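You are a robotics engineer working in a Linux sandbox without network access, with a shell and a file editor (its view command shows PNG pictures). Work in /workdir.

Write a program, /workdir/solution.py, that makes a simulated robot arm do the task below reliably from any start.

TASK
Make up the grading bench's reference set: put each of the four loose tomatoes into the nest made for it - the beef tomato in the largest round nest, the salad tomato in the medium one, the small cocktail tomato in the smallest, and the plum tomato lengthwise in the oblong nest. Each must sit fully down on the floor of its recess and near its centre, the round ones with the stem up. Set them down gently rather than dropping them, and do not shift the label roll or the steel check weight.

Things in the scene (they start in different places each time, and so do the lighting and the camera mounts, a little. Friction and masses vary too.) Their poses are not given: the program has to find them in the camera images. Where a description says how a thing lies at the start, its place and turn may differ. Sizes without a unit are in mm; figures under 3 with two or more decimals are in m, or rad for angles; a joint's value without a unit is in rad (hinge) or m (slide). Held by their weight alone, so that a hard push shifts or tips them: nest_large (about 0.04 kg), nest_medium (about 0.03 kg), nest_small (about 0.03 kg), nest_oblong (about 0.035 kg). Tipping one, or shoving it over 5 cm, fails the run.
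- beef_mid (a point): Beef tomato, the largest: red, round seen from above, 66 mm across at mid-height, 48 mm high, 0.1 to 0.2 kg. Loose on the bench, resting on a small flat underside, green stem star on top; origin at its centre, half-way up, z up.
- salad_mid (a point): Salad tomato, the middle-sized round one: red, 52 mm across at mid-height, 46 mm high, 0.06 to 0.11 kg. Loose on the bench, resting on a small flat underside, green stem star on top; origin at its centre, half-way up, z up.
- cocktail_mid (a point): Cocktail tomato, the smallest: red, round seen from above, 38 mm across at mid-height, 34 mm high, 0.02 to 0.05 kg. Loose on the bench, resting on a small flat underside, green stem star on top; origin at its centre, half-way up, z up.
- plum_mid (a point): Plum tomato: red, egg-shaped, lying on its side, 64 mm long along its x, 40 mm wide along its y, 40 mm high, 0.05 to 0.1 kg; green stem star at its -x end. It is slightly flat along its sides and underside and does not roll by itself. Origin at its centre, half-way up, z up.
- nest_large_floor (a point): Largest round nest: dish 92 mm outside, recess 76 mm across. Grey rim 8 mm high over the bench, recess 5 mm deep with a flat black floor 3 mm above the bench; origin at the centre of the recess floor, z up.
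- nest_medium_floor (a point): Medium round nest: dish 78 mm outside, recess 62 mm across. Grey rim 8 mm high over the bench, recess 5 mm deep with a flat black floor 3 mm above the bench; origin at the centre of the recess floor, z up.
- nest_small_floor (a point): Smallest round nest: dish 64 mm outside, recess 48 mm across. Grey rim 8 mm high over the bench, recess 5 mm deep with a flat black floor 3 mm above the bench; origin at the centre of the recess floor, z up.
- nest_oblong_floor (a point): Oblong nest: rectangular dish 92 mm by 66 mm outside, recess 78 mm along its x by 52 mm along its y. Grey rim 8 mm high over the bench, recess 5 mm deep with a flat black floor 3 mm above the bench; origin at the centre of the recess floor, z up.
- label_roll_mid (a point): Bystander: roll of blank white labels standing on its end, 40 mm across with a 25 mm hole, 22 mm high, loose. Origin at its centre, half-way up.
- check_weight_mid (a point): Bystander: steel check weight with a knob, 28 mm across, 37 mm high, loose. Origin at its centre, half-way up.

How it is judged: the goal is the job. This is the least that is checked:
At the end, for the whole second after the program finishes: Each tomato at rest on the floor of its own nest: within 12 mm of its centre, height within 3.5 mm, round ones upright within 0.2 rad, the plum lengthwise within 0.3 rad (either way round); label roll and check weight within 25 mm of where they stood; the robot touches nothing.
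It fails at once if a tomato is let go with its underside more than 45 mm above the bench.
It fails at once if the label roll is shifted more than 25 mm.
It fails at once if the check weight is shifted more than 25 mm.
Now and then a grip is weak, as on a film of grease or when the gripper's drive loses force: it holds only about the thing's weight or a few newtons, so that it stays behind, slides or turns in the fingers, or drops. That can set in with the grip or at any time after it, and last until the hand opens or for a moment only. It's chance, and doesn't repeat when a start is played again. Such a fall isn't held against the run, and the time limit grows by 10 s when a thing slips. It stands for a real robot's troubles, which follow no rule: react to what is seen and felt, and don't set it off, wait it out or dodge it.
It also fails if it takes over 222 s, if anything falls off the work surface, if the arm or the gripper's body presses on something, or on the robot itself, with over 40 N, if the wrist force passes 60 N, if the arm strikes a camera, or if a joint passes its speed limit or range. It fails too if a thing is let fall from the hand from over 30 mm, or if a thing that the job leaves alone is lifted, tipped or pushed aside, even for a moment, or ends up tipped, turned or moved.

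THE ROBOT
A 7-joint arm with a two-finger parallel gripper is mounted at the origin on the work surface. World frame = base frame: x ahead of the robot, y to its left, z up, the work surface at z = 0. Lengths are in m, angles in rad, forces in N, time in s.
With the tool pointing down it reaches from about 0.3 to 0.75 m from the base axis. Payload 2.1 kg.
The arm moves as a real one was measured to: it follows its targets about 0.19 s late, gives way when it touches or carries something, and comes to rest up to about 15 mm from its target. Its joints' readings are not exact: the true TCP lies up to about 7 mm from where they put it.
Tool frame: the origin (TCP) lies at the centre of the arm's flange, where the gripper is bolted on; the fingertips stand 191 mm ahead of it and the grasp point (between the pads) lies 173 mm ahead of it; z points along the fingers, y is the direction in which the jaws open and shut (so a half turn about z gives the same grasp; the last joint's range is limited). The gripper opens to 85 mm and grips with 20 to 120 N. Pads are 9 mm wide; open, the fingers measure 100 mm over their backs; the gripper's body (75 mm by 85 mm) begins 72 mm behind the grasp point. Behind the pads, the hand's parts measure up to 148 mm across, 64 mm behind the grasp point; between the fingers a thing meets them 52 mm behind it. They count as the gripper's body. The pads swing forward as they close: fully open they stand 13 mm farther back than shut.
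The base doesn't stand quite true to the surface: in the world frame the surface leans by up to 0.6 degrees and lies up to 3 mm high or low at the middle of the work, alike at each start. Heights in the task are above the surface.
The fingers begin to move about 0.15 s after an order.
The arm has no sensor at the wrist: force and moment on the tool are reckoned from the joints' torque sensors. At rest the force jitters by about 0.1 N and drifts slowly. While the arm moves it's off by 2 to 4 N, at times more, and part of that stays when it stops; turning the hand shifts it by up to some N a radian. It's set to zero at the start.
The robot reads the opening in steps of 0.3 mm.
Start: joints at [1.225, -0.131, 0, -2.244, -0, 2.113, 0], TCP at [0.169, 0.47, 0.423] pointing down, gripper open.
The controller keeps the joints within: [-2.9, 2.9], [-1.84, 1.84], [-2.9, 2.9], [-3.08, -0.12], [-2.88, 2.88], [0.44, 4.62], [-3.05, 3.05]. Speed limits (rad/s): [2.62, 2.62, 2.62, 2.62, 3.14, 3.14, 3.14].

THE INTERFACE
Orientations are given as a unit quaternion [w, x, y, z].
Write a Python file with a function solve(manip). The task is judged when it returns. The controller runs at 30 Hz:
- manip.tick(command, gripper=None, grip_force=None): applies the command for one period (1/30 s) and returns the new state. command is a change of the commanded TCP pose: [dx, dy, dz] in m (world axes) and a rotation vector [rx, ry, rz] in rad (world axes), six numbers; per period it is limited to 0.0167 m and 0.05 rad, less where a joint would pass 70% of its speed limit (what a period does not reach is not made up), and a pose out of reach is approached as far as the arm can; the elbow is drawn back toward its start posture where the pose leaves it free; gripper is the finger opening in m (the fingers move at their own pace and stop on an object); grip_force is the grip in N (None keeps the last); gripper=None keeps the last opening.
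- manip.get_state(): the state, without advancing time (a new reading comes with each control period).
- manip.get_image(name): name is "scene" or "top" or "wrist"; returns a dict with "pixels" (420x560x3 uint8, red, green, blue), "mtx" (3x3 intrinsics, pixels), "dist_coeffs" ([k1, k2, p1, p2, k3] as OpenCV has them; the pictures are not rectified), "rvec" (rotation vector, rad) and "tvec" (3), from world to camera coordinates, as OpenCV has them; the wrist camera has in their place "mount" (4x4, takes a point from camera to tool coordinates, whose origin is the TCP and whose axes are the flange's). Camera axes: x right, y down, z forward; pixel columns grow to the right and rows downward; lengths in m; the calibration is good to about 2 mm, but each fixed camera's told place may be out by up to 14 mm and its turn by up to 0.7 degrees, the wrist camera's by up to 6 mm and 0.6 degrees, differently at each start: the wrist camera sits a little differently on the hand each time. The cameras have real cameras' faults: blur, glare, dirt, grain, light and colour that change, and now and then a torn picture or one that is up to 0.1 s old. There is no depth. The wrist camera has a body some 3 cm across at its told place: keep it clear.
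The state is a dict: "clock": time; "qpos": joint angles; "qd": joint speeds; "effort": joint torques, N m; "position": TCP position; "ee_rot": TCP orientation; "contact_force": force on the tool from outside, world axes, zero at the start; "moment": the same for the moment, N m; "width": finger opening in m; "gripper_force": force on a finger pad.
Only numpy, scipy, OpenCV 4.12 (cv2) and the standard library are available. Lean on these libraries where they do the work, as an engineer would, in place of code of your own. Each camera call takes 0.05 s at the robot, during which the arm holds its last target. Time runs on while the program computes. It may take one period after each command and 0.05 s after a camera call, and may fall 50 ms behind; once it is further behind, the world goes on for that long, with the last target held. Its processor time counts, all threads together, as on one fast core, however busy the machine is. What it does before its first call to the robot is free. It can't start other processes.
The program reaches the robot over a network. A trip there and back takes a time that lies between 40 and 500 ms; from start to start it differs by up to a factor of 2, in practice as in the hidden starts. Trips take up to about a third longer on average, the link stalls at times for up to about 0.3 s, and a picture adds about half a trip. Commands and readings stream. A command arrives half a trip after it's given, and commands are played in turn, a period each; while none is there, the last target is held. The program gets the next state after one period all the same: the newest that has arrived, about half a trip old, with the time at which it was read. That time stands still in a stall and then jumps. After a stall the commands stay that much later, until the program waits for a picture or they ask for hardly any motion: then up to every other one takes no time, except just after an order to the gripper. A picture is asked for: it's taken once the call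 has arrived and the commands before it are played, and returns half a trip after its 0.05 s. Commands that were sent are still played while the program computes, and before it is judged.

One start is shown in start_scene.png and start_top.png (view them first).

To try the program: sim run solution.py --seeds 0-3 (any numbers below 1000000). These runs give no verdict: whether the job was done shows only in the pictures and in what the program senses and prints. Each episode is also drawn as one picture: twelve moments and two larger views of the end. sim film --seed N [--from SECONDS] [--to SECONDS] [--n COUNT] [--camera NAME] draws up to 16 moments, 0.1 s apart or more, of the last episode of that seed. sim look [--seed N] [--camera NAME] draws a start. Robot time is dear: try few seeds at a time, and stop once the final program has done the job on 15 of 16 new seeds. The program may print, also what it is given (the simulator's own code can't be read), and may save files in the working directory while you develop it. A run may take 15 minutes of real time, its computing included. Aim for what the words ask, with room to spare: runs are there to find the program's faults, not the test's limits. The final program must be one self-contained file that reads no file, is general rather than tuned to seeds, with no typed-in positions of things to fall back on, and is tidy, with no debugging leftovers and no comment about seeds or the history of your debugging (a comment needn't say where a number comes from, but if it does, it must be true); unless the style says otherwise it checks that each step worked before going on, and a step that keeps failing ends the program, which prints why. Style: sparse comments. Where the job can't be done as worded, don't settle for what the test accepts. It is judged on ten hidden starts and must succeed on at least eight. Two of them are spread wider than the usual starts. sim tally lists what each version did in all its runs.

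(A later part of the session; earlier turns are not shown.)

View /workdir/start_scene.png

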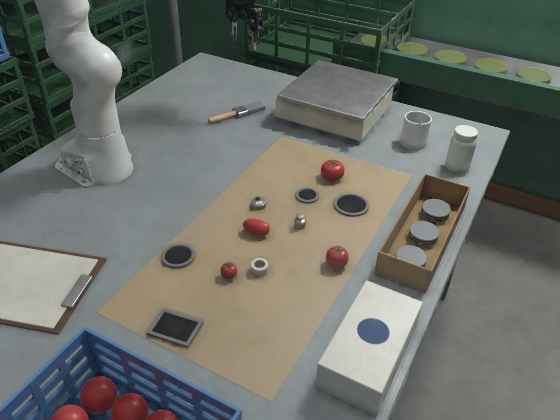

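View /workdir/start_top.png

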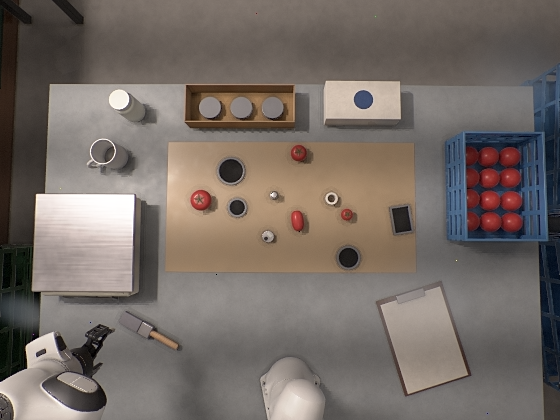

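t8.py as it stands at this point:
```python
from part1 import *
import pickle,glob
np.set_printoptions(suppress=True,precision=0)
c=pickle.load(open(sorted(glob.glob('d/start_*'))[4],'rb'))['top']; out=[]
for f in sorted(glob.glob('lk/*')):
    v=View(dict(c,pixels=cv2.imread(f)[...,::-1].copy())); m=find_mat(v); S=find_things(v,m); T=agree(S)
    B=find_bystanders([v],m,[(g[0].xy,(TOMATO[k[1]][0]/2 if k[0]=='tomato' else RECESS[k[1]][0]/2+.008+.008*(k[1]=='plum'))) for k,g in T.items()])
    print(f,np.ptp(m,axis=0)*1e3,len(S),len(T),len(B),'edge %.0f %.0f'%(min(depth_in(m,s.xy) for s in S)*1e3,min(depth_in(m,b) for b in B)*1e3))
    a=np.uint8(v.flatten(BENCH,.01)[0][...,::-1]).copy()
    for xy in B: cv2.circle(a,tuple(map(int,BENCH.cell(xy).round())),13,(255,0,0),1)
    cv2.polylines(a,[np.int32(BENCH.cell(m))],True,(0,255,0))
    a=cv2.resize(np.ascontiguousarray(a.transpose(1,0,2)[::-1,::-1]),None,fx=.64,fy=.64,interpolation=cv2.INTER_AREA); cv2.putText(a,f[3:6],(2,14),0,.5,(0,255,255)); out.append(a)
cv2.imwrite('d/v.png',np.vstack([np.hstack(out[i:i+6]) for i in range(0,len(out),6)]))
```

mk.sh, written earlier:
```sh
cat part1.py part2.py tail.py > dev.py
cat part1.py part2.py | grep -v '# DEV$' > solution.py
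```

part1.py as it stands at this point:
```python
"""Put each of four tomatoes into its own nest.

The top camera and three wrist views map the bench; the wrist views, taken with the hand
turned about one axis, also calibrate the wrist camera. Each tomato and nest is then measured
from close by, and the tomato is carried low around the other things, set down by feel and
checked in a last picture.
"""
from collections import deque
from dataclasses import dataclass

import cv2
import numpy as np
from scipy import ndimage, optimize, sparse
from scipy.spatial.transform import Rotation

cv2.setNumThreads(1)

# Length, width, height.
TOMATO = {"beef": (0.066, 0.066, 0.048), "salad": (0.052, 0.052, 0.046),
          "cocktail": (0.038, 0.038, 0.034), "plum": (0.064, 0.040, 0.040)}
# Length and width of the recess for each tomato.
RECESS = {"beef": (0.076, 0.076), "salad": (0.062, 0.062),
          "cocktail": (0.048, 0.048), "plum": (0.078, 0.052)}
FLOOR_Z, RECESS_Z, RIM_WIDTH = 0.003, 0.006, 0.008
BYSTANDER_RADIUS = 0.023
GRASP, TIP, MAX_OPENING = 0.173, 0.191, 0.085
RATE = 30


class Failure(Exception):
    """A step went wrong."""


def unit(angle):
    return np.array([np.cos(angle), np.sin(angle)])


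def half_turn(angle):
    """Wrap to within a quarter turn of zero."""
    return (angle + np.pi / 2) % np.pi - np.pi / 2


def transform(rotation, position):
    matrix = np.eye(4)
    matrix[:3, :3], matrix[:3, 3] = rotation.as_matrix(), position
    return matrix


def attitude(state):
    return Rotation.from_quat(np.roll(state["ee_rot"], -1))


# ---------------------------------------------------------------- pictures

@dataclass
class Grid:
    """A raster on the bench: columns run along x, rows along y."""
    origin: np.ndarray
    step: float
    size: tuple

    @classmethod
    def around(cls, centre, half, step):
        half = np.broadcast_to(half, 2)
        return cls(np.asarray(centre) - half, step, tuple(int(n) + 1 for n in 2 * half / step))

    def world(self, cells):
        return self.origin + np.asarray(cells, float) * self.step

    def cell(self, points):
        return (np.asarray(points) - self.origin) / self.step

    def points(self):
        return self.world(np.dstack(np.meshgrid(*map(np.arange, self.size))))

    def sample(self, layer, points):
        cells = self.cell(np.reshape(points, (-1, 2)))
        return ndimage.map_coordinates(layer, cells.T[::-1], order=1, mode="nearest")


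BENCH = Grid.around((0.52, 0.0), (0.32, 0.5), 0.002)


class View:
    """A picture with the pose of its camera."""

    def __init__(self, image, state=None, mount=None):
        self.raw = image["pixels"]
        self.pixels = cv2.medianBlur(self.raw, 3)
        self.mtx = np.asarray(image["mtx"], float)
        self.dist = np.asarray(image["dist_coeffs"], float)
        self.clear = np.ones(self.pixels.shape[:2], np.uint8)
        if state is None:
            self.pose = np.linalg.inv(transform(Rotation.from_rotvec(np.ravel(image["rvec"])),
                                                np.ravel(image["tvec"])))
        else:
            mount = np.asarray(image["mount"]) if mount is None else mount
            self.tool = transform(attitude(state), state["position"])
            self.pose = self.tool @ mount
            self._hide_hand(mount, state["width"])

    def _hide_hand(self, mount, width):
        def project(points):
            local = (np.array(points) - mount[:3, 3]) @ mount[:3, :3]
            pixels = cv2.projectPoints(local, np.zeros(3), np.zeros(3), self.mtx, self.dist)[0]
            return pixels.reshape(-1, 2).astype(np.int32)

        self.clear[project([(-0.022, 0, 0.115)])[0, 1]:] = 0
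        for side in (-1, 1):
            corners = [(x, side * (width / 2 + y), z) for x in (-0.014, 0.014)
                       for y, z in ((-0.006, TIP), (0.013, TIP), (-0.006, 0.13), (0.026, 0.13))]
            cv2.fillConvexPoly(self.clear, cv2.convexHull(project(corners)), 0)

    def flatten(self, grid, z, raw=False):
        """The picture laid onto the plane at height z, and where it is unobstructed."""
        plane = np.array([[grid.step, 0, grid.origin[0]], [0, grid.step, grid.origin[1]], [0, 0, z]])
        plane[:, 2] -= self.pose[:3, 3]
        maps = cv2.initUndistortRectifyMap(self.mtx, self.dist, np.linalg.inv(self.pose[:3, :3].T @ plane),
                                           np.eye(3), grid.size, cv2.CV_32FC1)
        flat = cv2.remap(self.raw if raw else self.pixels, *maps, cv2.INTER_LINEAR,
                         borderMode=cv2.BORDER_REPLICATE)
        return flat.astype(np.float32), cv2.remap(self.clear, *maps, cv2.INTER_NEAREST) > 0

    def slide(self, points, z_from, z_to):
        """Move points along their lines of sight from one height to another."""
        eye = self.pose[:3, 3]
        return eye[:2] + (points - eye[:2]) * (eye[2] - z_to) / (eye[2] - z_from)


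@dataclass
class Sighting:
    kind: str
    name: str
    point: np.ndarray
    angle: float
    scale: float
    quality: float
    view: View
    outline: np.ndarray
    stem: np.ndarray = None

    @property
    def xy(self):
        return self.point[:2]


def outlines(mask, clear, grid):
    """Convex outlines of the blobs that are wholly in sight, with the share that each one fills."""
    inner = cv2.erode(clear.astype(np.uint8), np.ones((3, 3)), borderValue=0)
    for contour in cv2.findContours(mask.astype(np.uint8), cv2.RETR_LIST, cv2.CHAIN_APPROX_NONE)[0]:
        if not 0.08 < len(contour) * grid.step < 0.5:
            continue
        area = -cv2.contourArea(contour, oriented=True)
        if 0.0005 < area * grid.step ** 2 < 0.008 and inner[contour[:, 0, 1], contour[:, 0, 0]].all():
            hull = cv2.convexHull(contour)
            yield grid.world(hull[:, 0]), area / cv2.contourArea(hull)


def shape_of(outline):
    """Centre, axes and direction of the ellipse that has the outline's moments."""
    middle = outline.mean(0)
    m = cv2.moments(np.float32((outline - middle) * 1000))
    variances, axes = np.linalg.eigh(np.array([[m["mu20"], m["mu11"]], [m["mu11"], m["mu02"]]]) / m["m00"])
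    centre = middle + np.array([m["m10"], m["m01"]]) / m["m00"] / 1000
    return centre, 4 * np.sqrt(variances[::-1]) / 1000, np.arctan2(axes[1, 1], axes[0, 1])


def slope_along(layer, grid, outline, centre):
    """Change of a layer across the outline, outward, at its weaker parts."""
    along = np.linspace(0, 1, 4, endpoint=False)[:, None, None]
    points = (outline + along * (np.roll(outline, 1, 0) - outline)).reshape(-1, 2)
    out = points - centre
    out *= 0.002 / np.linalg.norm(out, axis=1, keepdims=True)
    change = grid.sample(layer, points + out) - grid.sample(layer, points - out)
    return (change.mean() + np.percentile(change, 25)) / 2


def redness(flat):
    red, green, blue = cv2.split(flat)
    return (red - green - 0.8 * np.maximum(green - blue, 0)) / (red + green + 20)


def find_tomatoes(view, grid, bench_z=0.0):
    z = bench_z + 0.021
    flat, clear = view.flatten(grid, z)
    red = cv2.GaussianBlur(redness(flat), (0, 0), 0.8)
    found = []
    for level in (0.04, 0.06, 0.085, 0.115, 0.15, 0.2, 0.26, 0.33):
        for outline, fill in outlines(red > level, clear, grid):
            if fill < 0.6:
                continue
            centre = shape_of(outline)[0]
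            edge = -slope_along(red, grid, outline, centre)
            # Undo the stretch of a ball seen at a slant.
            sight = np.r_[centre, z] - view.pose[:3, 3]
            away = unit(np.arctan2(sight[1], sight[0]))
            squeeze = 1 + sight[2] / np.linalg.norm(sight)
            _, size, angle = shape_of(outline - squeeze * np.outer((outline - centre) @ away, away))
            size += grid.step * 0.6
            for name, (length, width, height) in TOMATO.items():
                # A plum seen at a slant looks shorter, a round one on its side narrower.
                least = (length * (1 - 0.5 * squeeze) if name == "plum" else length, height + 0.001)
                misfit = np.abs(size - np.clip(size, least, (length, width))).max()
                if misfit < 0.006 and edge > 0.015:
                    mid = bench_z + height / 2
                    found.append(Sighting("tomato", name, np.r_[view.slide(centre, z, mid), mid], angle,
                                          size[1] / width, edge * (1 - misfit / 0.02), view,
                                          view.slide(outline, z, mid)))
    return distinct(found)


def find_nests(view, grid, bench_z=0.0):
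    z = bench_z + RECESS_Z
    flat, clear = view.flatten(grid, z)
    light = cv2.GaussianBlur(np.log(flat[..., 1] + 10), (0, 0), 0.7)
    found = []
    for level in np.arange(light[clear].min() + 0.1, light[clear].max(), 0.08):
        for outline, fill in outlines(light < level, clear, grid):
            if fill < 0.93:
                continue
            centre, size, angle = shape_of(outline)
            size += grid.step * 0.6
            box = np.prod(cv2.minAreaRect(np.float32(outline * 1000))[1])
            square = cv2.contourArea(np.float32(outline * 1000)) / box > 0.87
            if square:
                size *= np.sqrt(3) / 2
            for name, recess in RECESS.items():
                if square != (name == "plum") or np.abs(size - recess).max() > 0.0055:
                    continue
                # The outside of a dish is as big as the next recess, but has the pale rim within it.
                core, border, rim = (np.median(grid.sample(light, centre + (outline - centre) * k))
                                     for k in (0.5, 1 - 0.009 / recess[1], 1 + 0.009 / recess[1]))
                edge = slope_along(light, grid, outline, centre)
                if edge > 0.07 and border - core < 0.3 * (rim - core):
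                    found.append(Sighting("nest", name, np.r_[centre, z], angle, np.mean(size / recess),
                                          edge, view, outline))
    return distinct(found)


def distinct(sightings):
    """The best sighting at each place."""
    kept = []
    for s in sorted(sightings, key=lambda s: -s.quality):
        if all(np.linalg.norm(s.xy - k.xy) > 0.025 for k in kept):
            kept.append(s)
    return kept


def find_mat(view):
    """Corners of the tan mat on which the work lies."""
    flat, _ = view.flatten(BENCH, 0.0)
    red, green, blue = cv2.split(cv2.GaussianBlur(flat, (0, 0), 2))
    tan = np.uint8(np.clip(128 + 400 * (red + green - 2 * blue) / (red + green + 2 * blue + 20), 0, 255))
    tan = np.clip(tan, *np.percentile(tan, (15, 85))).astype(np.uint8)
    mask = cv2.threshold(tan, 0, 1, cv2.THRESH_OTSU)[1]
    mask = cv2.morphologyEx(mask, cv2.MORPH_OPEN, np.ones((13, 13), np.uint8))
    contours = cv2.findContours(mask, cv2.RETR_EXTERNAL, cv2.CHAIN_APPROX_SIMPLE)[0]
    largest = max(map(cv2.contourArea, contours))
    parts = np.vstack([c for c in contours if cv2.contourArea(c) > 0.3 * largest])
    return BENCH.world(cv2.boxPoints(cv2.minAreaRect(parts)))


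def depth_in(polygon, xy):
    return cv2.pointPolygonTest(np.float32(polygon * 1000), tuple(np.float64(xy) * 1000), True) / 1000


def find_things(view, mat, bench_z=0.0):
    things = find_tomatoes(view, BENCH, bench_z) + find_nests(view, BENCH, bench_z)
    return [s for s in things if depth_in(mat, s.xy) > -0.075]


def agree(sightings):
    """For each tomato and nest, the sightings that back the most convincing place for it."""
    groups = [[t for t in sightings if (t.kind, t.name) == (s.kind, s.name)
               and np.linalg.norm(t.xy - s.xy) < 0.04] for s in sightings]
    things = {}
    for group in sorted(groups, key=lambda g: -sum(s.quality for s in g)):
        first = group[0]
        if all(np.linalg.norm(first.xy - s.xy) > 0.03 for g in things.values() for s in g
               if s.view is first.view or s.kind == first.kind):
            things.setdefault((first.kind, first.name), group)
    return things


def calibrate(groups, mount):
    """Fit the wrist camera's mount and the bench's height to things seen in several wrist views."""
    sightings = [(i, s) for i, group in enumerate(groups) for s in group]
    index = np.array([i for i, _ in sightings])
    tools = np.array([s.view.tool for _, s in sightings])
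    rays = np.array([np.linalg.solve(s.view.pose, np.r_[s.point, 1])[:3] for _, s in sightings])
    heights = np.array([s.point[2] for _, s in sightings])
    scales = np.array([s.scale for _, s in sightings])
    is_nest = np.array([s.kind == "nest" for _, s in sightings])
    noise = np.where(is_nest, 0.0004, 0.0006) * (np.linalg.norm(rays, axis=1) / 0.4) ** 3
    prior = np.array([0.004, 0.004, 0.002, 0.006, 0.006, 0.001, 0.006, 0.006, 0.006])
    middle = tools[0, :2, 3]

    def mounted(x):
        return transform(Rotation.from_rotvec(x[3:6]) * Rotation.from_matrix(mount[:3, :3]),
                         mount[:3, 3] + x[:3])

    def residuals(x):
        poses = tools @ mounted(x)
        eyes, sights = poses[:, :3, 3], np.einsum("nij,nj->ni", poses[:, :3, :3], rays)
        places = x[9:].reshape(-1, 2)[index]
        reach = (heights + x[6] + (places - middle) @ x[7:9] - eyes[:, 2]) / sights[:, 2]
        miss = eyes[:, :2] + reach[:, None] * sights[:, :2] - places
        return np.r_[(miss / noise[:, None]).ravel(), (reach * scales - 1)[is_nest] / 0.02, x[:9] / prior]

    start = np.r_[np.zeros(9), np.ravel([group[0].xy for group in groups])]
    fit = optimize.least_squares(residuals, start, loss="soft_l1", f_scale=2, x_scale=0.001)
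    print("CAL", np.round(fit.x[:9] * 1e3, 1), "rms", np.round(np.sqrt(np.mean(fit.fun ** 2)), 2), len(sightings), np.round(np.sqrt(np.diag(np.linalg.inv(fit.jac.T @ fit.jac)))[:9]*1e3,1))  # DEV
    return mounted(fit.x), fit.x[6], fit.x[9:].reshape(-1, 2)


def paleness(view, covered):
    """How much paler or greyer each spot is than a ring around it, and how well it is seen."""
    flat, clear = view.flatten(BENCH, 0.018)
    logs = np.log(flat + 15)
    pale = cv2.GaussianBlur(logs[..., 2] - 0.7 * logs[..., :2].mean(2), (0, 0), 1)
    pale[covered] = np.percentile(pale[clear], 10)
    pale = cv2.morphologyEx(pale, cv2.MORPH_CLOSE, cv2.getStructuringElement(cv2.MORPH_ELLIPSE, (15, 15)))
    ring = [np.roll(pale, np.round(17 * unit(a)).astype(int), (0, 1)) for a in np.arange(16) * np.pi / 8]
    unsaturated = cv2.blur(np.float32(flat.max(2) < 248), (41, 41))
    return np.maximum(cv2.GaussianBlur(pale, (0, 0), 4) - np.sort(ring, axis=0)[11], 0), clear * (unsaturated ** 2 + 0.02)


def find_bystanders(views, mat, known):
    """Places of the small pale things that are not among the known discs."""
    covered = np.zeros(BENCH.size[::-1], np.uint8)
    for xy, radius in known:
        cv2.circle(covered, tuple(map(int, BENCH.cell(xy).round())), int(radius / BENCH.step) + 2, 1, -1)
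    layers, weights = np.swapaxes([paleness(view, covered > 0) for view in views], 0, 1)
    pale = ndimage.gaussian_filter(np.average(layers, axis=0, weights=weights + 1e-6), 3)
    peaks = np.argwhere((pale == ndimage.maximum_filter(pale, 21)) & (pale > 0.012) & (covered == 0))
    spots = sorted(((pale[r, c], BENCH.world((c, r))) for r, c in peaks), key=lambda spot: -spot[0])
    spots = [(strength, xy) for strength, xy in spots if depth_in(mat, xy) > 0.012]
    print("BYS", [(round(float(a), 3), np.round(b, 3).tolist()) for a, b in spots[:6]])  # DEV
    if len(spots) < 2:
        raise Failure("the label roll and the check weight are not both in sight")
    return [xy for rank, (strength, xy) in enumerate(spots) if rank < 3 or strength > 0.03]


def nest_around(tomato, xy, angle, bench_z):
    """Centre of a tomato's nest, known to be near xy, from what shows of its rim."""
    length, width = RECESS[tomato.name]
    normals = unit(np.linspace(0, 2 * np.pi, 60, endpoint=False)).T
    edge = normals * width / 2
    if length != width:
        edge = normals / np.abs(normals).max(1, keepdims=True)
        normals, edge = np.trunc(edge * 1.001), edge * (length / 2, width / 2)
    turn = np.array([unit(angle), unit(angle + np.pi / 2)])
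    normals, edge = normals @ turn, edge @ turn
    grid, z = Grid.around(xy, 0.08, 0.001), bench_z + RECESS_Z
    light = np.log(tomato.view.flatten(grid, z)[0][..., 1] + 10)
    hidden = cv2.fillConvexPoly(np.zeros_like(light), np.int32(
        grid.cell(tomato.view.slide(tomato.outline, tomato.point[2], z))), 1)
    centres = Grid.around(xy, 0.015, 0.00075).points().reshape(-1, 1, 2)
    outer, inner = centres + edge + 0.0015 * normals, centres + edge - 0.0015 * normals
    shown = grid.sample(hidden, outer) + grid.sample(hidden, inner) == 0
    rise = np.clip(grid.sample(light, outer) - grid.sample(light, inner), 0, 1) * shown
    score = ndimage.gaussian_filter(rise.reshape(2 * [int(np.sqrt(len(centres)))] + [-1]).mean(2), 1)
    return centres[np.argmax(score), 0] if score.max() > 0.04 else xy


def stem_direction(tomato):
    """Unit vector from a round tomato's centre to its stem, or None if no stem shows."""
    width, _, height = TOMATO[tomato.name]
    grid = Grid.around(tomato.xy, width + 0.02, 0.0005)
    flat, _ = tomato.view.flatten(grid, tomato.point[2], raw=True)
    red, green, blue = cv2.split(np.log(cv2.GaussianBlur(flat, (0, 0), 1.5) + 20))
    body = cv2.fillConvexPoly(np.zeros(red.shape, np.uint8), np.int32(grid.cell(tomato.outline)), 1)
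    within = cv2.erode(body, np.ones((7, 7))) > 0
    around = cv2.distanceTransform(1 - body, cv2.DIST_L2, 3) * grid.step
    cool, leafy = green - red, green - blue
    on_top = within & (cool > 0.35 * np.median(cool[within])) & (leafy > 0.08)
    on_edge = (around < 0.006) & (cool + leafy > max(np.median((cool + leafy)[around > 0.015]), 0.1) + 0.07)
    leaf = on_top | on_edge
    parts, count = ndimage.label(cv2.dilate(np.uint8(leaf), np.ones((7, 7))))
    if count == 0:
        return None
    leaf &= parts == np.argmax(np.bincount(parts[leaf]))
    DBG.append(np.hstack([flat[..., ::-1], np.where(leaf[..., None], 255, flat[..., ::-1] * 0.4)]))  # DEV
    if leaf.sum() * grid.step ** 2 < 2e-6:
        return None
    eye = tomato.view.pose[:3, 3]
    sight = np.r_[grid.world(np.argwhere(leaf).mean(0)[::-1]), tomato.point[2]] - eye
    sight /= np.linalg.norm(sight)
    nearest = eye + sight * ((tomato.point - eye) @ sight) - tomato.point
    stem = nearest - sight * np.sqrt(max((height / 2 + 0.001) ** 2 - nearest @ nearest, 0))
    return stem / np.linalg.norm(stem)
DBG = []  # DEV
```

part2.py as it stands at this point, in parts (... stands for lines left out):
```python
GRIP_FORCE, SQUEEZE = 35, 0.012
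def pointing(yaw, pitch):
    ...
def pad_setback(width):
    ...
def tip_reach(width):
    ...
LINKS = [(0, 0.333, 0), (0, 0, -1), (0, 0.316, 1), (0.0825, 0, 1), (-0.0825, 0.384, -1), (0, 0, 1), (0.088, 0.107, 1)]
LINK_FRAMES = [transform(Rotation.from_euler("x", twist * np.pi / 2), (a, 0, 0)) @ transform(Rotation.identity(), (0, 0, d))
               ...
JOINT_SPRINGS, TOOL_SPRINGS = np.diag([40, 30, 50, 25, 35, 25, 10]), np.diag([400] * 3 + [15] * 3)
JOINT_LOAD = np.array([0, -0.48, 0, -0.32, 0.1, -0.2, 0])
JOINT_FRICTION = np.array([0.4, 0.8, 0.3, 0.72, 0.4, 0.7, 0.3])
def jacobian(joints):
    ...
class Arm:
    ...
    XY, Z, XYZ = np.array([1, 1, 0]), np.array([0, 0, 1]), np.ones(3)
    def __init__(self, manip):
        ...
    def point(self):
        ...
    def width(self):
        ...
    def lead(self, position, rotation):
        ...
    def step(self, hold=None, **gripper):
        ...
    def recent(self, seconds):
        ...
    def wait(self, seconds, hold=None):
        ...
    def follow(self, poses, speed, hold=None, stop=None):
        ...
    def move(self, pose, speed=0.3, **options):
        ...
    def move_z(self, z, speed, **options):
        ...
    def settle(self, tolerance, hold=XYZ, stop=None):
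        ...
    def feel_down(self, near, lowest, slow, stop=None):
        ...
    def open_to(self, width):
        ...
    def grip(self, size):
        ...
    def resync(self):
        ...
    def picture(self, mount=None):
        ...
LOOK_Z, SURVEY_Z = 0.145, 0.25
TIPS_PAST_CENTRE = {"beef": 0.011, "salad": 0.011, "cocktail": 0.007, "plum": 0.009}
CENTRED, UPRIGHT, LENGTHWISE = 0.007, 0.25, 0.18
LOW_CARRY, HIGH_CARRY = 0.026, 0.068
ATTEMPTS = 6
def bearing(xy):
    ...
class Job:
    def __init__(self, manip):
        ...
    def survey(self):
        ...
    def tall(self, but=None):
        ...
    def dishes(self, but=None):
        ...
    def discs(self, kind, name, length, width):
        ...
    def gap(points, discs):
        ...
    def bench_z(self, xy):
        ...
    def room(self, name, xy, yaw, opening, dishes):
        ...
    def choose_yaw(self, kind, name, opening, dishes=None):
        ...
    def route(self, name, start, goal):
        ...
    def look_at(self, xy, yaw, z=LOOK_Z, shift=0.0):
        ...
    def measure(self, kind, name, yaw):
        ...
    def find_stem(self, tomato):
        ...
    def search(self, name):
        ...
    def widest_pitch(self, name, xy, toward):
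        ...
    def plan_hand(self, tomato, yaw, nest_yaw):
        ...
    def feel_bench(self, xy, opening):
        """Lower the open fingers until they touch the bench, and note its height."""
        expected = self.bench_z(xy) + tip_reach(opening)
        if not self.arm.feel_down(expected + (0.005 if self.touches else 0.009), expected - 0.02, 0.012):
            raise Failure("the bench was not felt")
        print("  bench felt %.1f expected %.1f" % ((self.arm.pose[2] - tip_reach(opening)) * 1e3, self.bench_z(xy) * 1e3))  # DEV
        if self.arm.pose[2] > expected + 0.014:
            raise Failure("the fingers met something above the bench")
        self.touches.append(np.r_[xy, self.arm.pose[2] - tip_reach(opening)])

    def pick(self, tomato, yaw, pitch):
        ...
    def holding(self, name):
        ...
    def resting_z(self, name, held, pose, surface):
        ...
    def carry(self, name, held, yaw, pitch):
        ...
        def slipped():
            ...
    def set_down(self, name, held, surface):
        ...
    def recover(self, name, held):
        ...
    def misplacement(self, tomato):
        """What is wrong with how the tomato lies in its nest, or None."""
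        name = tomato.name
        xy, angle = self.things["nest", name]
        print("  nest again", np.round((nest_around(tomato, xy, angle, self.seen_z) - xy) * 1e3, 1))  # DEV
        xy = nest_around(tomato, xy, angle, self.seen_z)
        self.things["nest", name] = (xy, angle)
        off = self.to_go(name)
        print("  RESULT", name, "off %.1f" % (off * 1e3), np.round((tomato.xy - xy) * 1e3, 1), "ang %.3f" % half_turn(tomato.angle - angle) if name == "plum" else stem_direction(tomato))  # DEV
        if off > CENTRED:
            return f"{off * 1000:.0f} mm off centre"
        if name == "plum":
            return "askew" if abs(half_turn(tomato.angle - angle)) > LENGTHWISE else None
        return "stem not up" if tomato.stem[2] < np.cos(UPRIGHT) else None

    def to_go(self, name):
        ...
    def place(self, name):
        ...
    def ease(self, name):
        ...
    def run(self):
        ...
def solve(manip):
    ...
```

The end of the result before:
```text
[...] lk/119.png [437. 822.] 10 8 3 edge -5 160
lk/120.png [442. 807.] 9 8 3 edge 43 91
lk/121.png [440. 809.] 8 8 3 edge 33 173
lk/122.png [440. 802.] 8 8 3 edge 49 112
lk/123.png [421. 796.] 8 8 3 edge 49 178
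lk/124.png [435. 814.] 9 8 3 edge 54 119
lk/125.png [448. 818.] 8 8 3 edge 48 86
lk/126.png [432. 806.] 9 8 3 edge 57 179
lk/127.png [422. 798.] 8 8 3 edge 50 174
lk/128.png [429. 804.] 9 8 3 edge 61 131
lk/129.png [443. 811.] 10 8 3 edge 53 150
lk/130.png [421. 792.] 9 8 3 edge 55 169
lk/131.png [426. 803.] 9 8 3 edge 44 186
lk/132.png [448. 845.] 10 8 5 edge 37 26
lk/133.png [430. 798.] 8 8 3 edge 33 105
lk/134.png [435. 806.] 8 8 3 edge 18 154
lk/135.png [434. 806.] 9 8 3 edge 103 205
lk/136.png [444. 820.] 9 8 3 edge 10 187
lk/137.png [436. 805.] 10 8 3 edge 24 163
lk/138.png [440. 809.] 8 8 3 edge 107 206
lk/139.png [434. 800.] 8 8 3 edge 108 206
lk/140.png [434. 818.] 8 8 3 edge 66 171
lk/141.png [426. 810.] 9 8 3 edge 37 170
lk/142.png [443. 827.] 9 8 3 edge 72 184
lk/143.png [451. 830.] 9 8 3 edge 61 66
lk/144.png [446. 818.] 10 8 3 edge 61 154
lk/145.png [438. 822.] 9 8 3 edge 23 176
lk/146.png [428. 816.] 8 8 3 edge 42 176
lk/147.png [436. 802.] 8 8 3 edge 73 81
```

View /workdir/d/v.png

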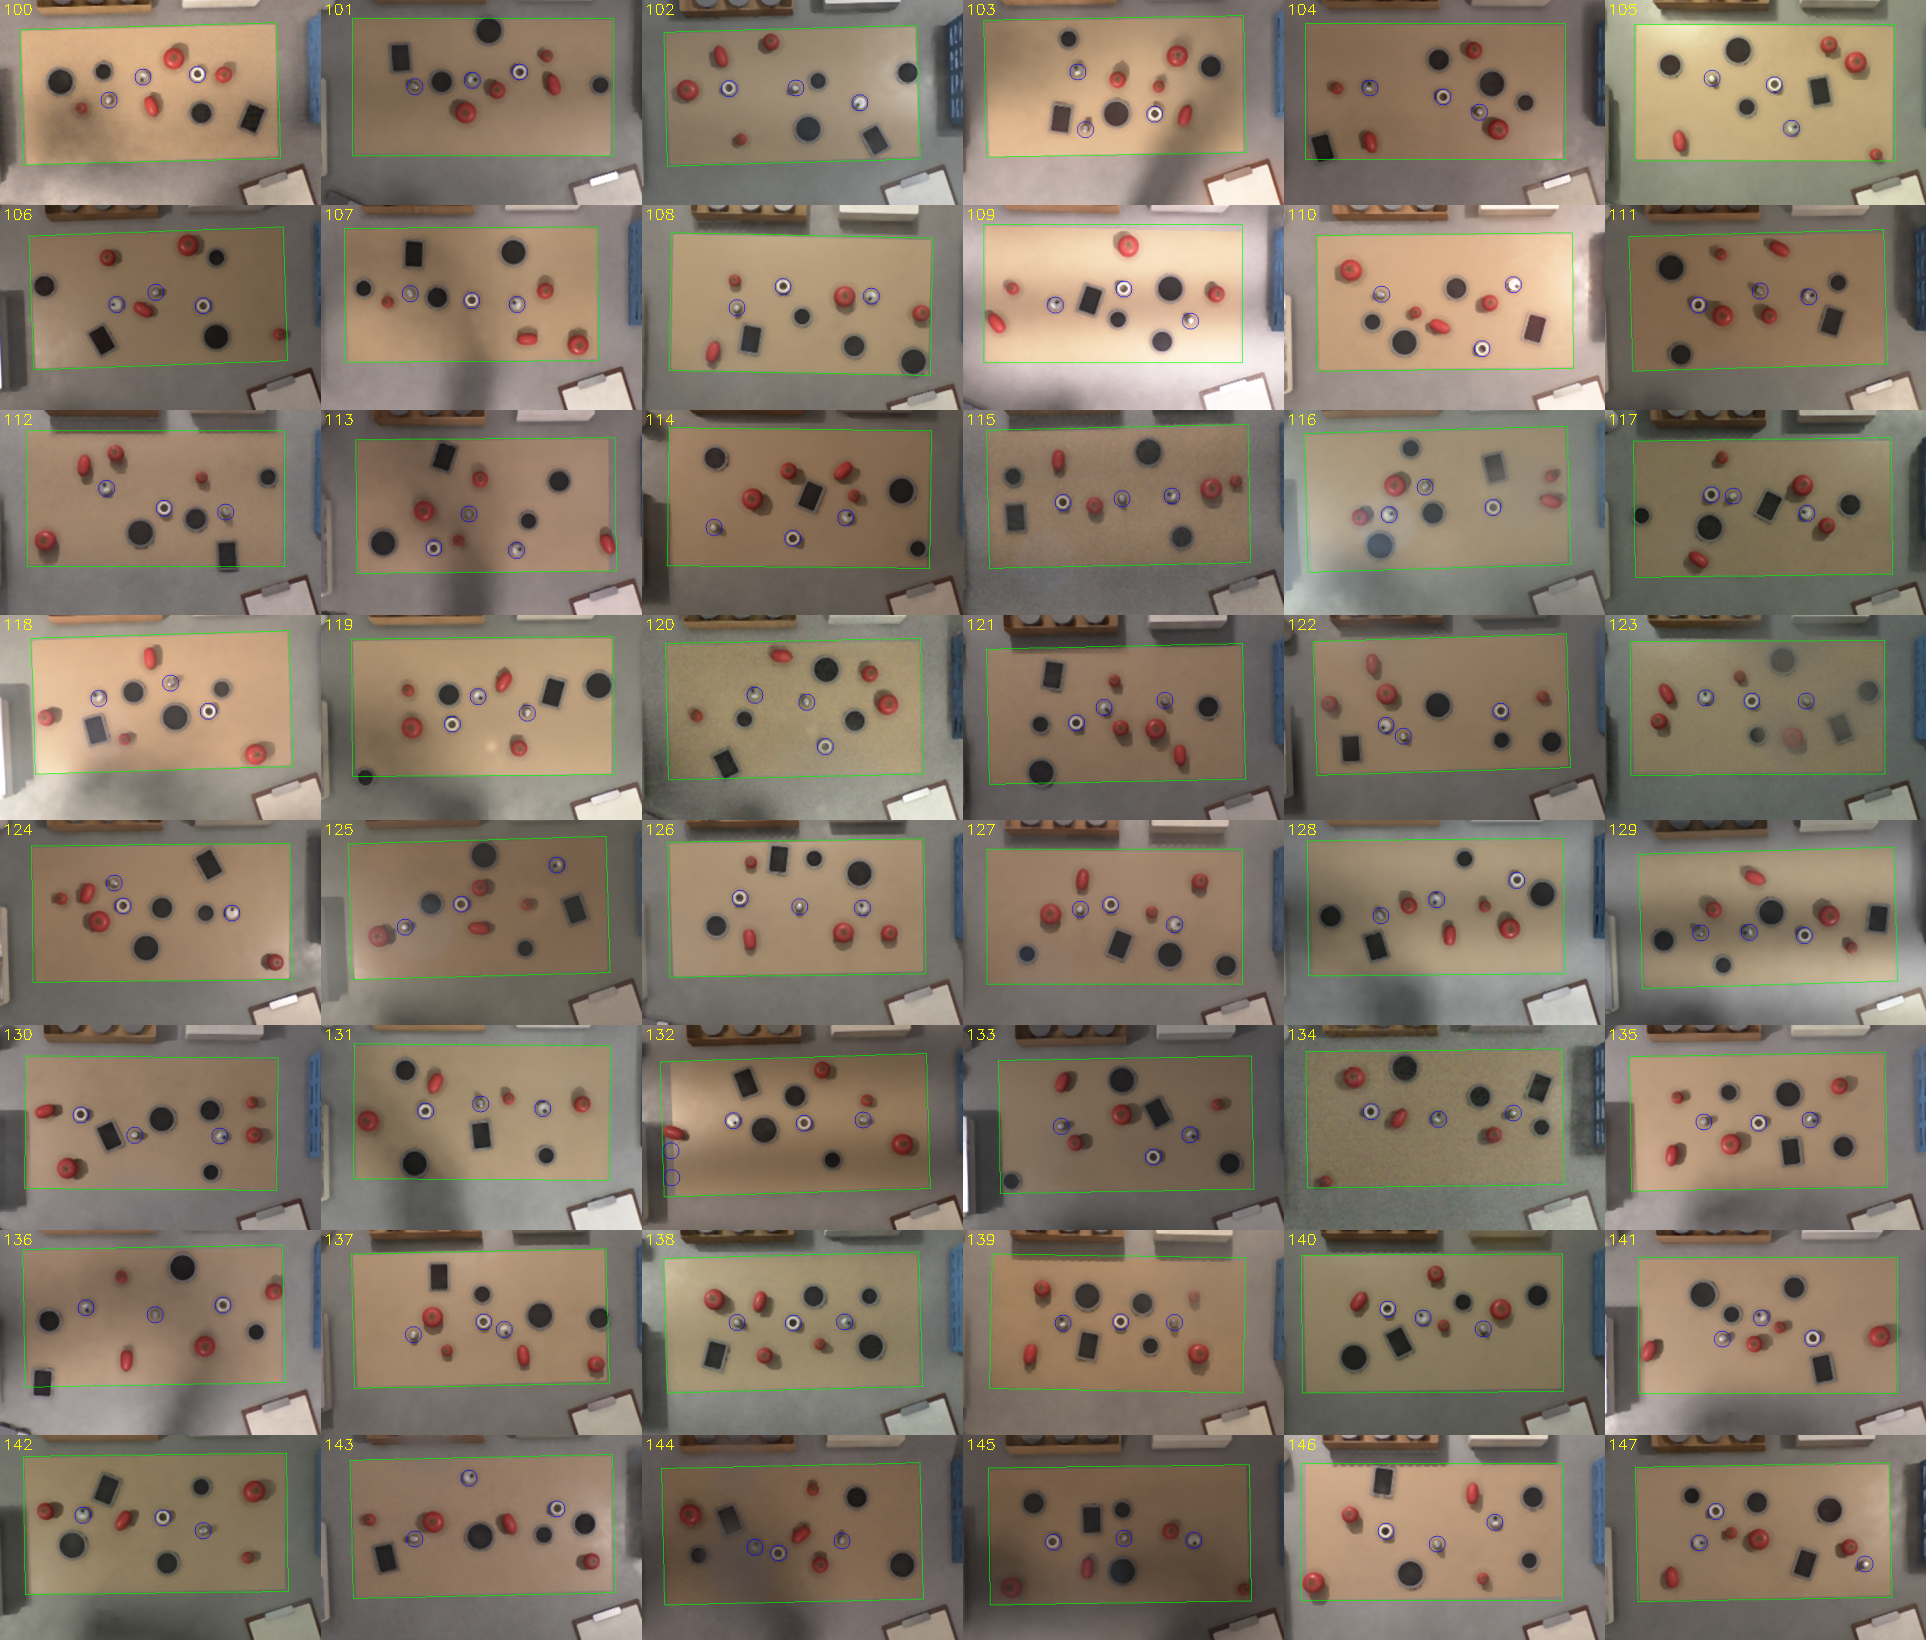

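```bash
cd /workdir; python3 - <<'E'
s=open('part1.py').read()
s=s.replace("light = cv2.GaussianBlur(np.log(flat[..., 1] + 10), (0, 0), 0.7)","light = cv2.GaussianBlur(np.log(flat.max(2) + 10), (0, 0), 0.7)\n    red = redness(flat)")
s=s.replace('''            if fill < 0.93:
                continue
            centre, size, angle = shape_of(outline)
''','''            centre, size, angle = shape_of(outline)
            if fill < 0.93 or np.median(grid.sample(red, centre + (outline - centre) * 0.7)) > 0.12:
                continue
''')
s=s.replace('''    tan = np.uint8(np.clip(128''','''    red = np.minimum(red, 1.3 * green)
    tan = np.uint8(np.clip(128''').replace("depth_in(mat, xy) > 0.012]","depth_in(mat, xy) > 0.022]")
open('part1.py','w').write(s)
E
python3 t8.py | grep -v BYS | awk '{print $1,$2,$3,$4,$5,$6}' | paste - - - -; sh mk.sh; sim run dev.py --seeds 141,115,136,124 | grep -v -e '  touch' -e 'nest again' -e '  saw' -e 'bench felt'
```

```text
lk/100.png [444. 814.] 8 8 3	lk/101.png [430. 816.] 8 8 3	lk/102.png [441. 802.] 8 8 3	lk/103.png [444. 820.] 10 8 3
lk/104.png [426. 812.] 10 8 3	lk/105.png [426. 812.] 8 8 3	lk/106.png [445. 809.] 8 8 3	lk/107.png [421. 794.] 8 8 3
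lk/108.png [446. 823.] 8 8 3	lk/109.png [430. 808.] 8 8 3	lk/110.png [432. 805.] 9 7 3	lk/111.png [434. 803.] 8 8 3
lk/112.png [424. 804.] 8 8 3	lk/113.png [424. 796.] 8 8 3	lk/114.png [440. 827.] 10 8 3	lk/115.png [450. 827.] 8 8 3
lk/116.png [456. 834.] 8 8 3	lk/117.png [436. 810.] 8 8 3	lk/118.png [449. 819.] 9 8 3	lk/119.png [437. 822.] 8 8 3
lk/120.png [442. 807.] 8 8 3	lk/121.png [440. 810.] 8 8 3	lk/122.png [440. 802.] 8 8 3	lk/123.png [421. 796.] 7 7 3
lk/124.png [435. 814.] 8 8 3	lk/125.png [448. 818.] 8 8 3	lk/126.png [432. 806.] 8 8 3	lk/127.png [422. 798.] 8 8 3
lk/128.png [429. 804.] 8 8 3	lk/129.png [443. 811.] 8 8 3	lk/130.png [421. 792.] 8 8 3	lk/131.png [426. 803.] 8 8 3
lk/132.png [449. 816.] 8 8 3	lk/133.png [430. 798.] 8 8 3	lk/134.png [435. 806.] 8 8 3	lk/135.png [434. 806.] 8 8 3
lk/136.png [434. 814.] 8 8 3	lk/137.png [436. 805.] 9 8 3	lk/138.png [440. 809.] 8 8 3	lk/139.png [434. 800.] 8 8 3
lk/140.png [434. 818.] 8 8 3	lk/141.png [426. 810.] 8 8 3	lk/142.png [443. 827.] 8 8 3	lk/143.png [451. 830.] 8 8 3
lk/144.png [446. 817.] 8 8 3	lk/145.png [438. 819.] 8 8 3	lk/146.png [435. 810.] 8 8 3	lk/147.png [436. 802.] 8 8 3
seed 141: ran (117.46 s, 0.26 s of it while the program computed)
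  peaks (forces smoothed over 0.04 s; joint_speed as a share of its limit): {'wrist_N': 7.53, 'joint_speed': 0.43}
  printed:
    CAL [-3.2  0.8  0.8 -2.4 -2.5  0.   8.8  0.   1. ] rms 0.36 13 [2.1 1.6 2.  4.2 5.3 1.  3.6 5.8 5.5]
    BYS [(0.22, [0.51, -0.134]), (0.164, [0.576, 0.02]), (0.087, [0.514, 0.142])]
      grip 35.0 err [-0.8  0.2 -0.1] F 35.0 t 24.3
      route 33 gaps [0.017 0.017 0.032]
      set down dz -0.2 width 35.0
      RESULT cocktail off 1.7 [1.6 0.6] [-0.03063736 -0.00175397  0.99952903]
    cocktail: in its nest at 36 s
      grip 63.7 err [-0.9 -0.   0. ] F 39.6 t 50.2
      route 69 gaps [0.146 0.042 0.049]
      set down dz 1.6 width 63.7
      RESULT beef off 1.2 [-1.2 -0.1] [-0.01026587 -0.04191394  0.99906848]
    beef: in its nest at 65 s
      grip 49.8 err [-0.5  0.1 -0.4] F 36.7 t 77.8
      route 31 gaps [0.034 0.031 0.082]
      set down dz 1.1 width 49.8
      RESULT salad off 3.6 [-0.7  3.6] [-0.03559393 -0.01191033  0.99929536]
    salad: in its nest at 88 s
      grip 38.4 err [-0.6 -0.  -0.2] F 35.9 t 102.5
      route 68 gaps [0.17  0.041 0.041]
      set down dz -1.3 width 38.9
      RESULT plum off 2.7 [-1.1  2.4] ang -0.018
    plum: in its nest at 116 s
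    d/run_011_1058.pk
seed 115: ran (140.27 s, 0.36 s of it while the program computed)
  peaks (forces smoothed over 0.04 s; joint_speed as a share of its limit): {'wrist_N': 8.66, 'joint_speed': 0.58}
  printed:
    CAL [ 1.9  0.4 -1.1  2.2  3.5 -2.4 -6.   0.9  4.1] rms 1.17 13 [2.1 1.3 2.  3.3 5.2 1.8 2.3 5.6 5.5]
    BYS [(0.125, [0.54, 0.174]), (0.112, [0.548, -0.16]), (0.067, [0.544, -0.006])]
      grip 63.7 err [-1.1 -0.2 -0.1] F 39.9 t 29.4
      route 25 gaps [0.029 0.029 0.094]
      set down dz 1.0 width 63.7
      RESULT beef off 2.7 [-0.5  2.6] [-7.33835630e-02  4.25635717e-04  9.97303701e-01]
    beef: in its nest at 42 s
      grip 49.8 err [-0.  -0.   1.6] F 37.1 t 57.4
      route 37 gaps [0.034 0.034 0.077]
      set down dz -3.0 width 49.8
      RESULT salad off 3.3 [2.  2.7] [-0.04661744  0.01483966  0.99880258]
    salad: in its nest at 70 s
      grip 38.4 err [-0.7 -0.1  0.8] F 36.1 t 85.9
      route 23 gaps [0.065 0.039 0.099]
      set down dz -1.6 width 38.4
      RESULT plum off 2.9 [ 2.5 -1.4] ang 0.005
    plum: in its nest at 105 s
      grip 35.0 err [-0.4 -0.1  0.2] F 35.7 t 121.7
      route 87 gaps [0.156 0.027 0.064]
      set down dz -0.2 width 35.0
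      RESULT cocktail off 0.7 [-0.6 -0.4] [-0.00180663 -0.04243476  0.99909761]
    cocktail: in its nest at 138 s
    d/run_013_876.pk
seed 136: ran (132.47 s, 0.32 s of it while the program computed)
  peaks (forces smoothed over 0.04 s; joint_speed as a share of its limit): {'wrist_N': 11.72, 'joint_speed': 0.45}
  printed:
    CAL [ 1.  -3.7 -0.1  5.3  1.1 -0.  -1.4  0.2 -2.2] rms 0.32 10 [2.1 2.3 1.9 5.4 5.3 1.  3.6 5.9 5.5]
    BYS [(0.13, [0.582, -0.21]), (0.126, [0.586, 0.21]), (0.047, [0.556, 0.0])]
      grip 63.4 err [-0.3 -0.1  1.2] F 39.7 t 26.9
      route 31 gaps [0.077 0.043 0.109]
      set down dz 2.1 width 63.4
      RESULT beef off 1.6 [ 1.5 -0.5] [-0.04462513 -0.02390098  0.99871785]
    beef: in its nest at 39 s
      grip 35.0 err [-0.4  0.3  0.2] F 35.6 t 54.0
      route 54 gaps [0.093 0.034 0.08 ]
      set down dz 0.7 width 35.0
      RESULT cocktail off 3.4 [1.9 2.9] [-0.03265039  0.00806917  0.99943426]
    cocktail: in its nest at 68 s
      grip 49.8 err [-0.8 -0.1 -0. ] F 36.6 t 85.6
      route 89 gaps [0.083 0.028 0.075]
      set down dz -0.6 width 49.8
      RESULT salad off 1.6 [ 1.  -1.3] [-0.08166102 -0.03704922  0.9959713 ]
    salad: in its nest at 103 s
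      grip 38.4 err [-0.6  0.5  1.2] F 36.0 t 118.2
      route 37 gaps [0.107 0.098 0.135]
      set down dz -2.1 width 38.4
      RESULT plum off 5.1 [4.9 1.3] ang -0.004
    plum: in its nest at 131 s
    d/run_012_860.pk
seed 124: ran (116.18 s, 0.34 s of it while the program computed)
  peaks (forces smoothed over 0.04 s; joint_speed as a share of its limit): {'wrist_N': 9.25, 'joint_speed': 0.46}
  printed:
    CAL [-1.7  1.3  0.4  2.3  1.5 -0.   4.9  1.   0.7] rms 0.5 11 [2.  1.7 1.9 4.3 4.8 1.  3.6 5.8 5.4]
    BYS [(0.159, [0.574, 0.12]), (0.153, [0.546, -0.212]), (0.08, [0.646, 0.144])]
      grip 49.8 err [-1.3 -0.6  0.1] F 36.5 t 23.8
      route 45 gaps [0.153 0.043 0.07 ]
      set down dz 0.7 width 49.8
      RESULT salad off 2.2 [-0.8 -2.1] [-0.02837154 -0.01269868  0.99951678]
    salad: in its nest at 36 s
      grip 35.3 err [0.2 0.5 0.3] F 35.1 t 50.0
      route 68 gaps [0.038 0.028 0.028]
      set down dz -0.1 width 35.3
      RESULT cocktail off 0.3 [0.1 0.3] [-0.03649753  0.01338614  0.99924408]
    cocktail: in its nest at 64 s
      grip 38.4 err [0.8 0.2 1.5] F 36.1 t 78.3
      route 58 gaps [0.026 0.016 0.096]
      set down dz 1.1 width 38.4
      RESULT plum off 3.6 [-0.1 -3.6] ang -0.011
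    plum: in its nest at 91 s
      grip 63.9 err [-0.7 -0.4 -0.4] F 39.5 t 103.6
      route 20 gaps [0.027 0.027 0.073]
      set down dz -1.6 width 63.9
      RESULT beef off 1.4 [-0.3 -1.4] [-0.03396983  0.00743481  0.9993952 ]
    beef: in its nest at 115 s
    d/run_010_1694.pk
seed 115 drawn, picture: /workdir/pics/film_38_115.png
seed 124 drawn, picture: /workdir/pics/film_38_124.png
seed 136 drawn, picture: /workdir/pics/film_38_136.png
seed 141 drawn, picture: /workdir/pics/film_38_141.png
4 run
```

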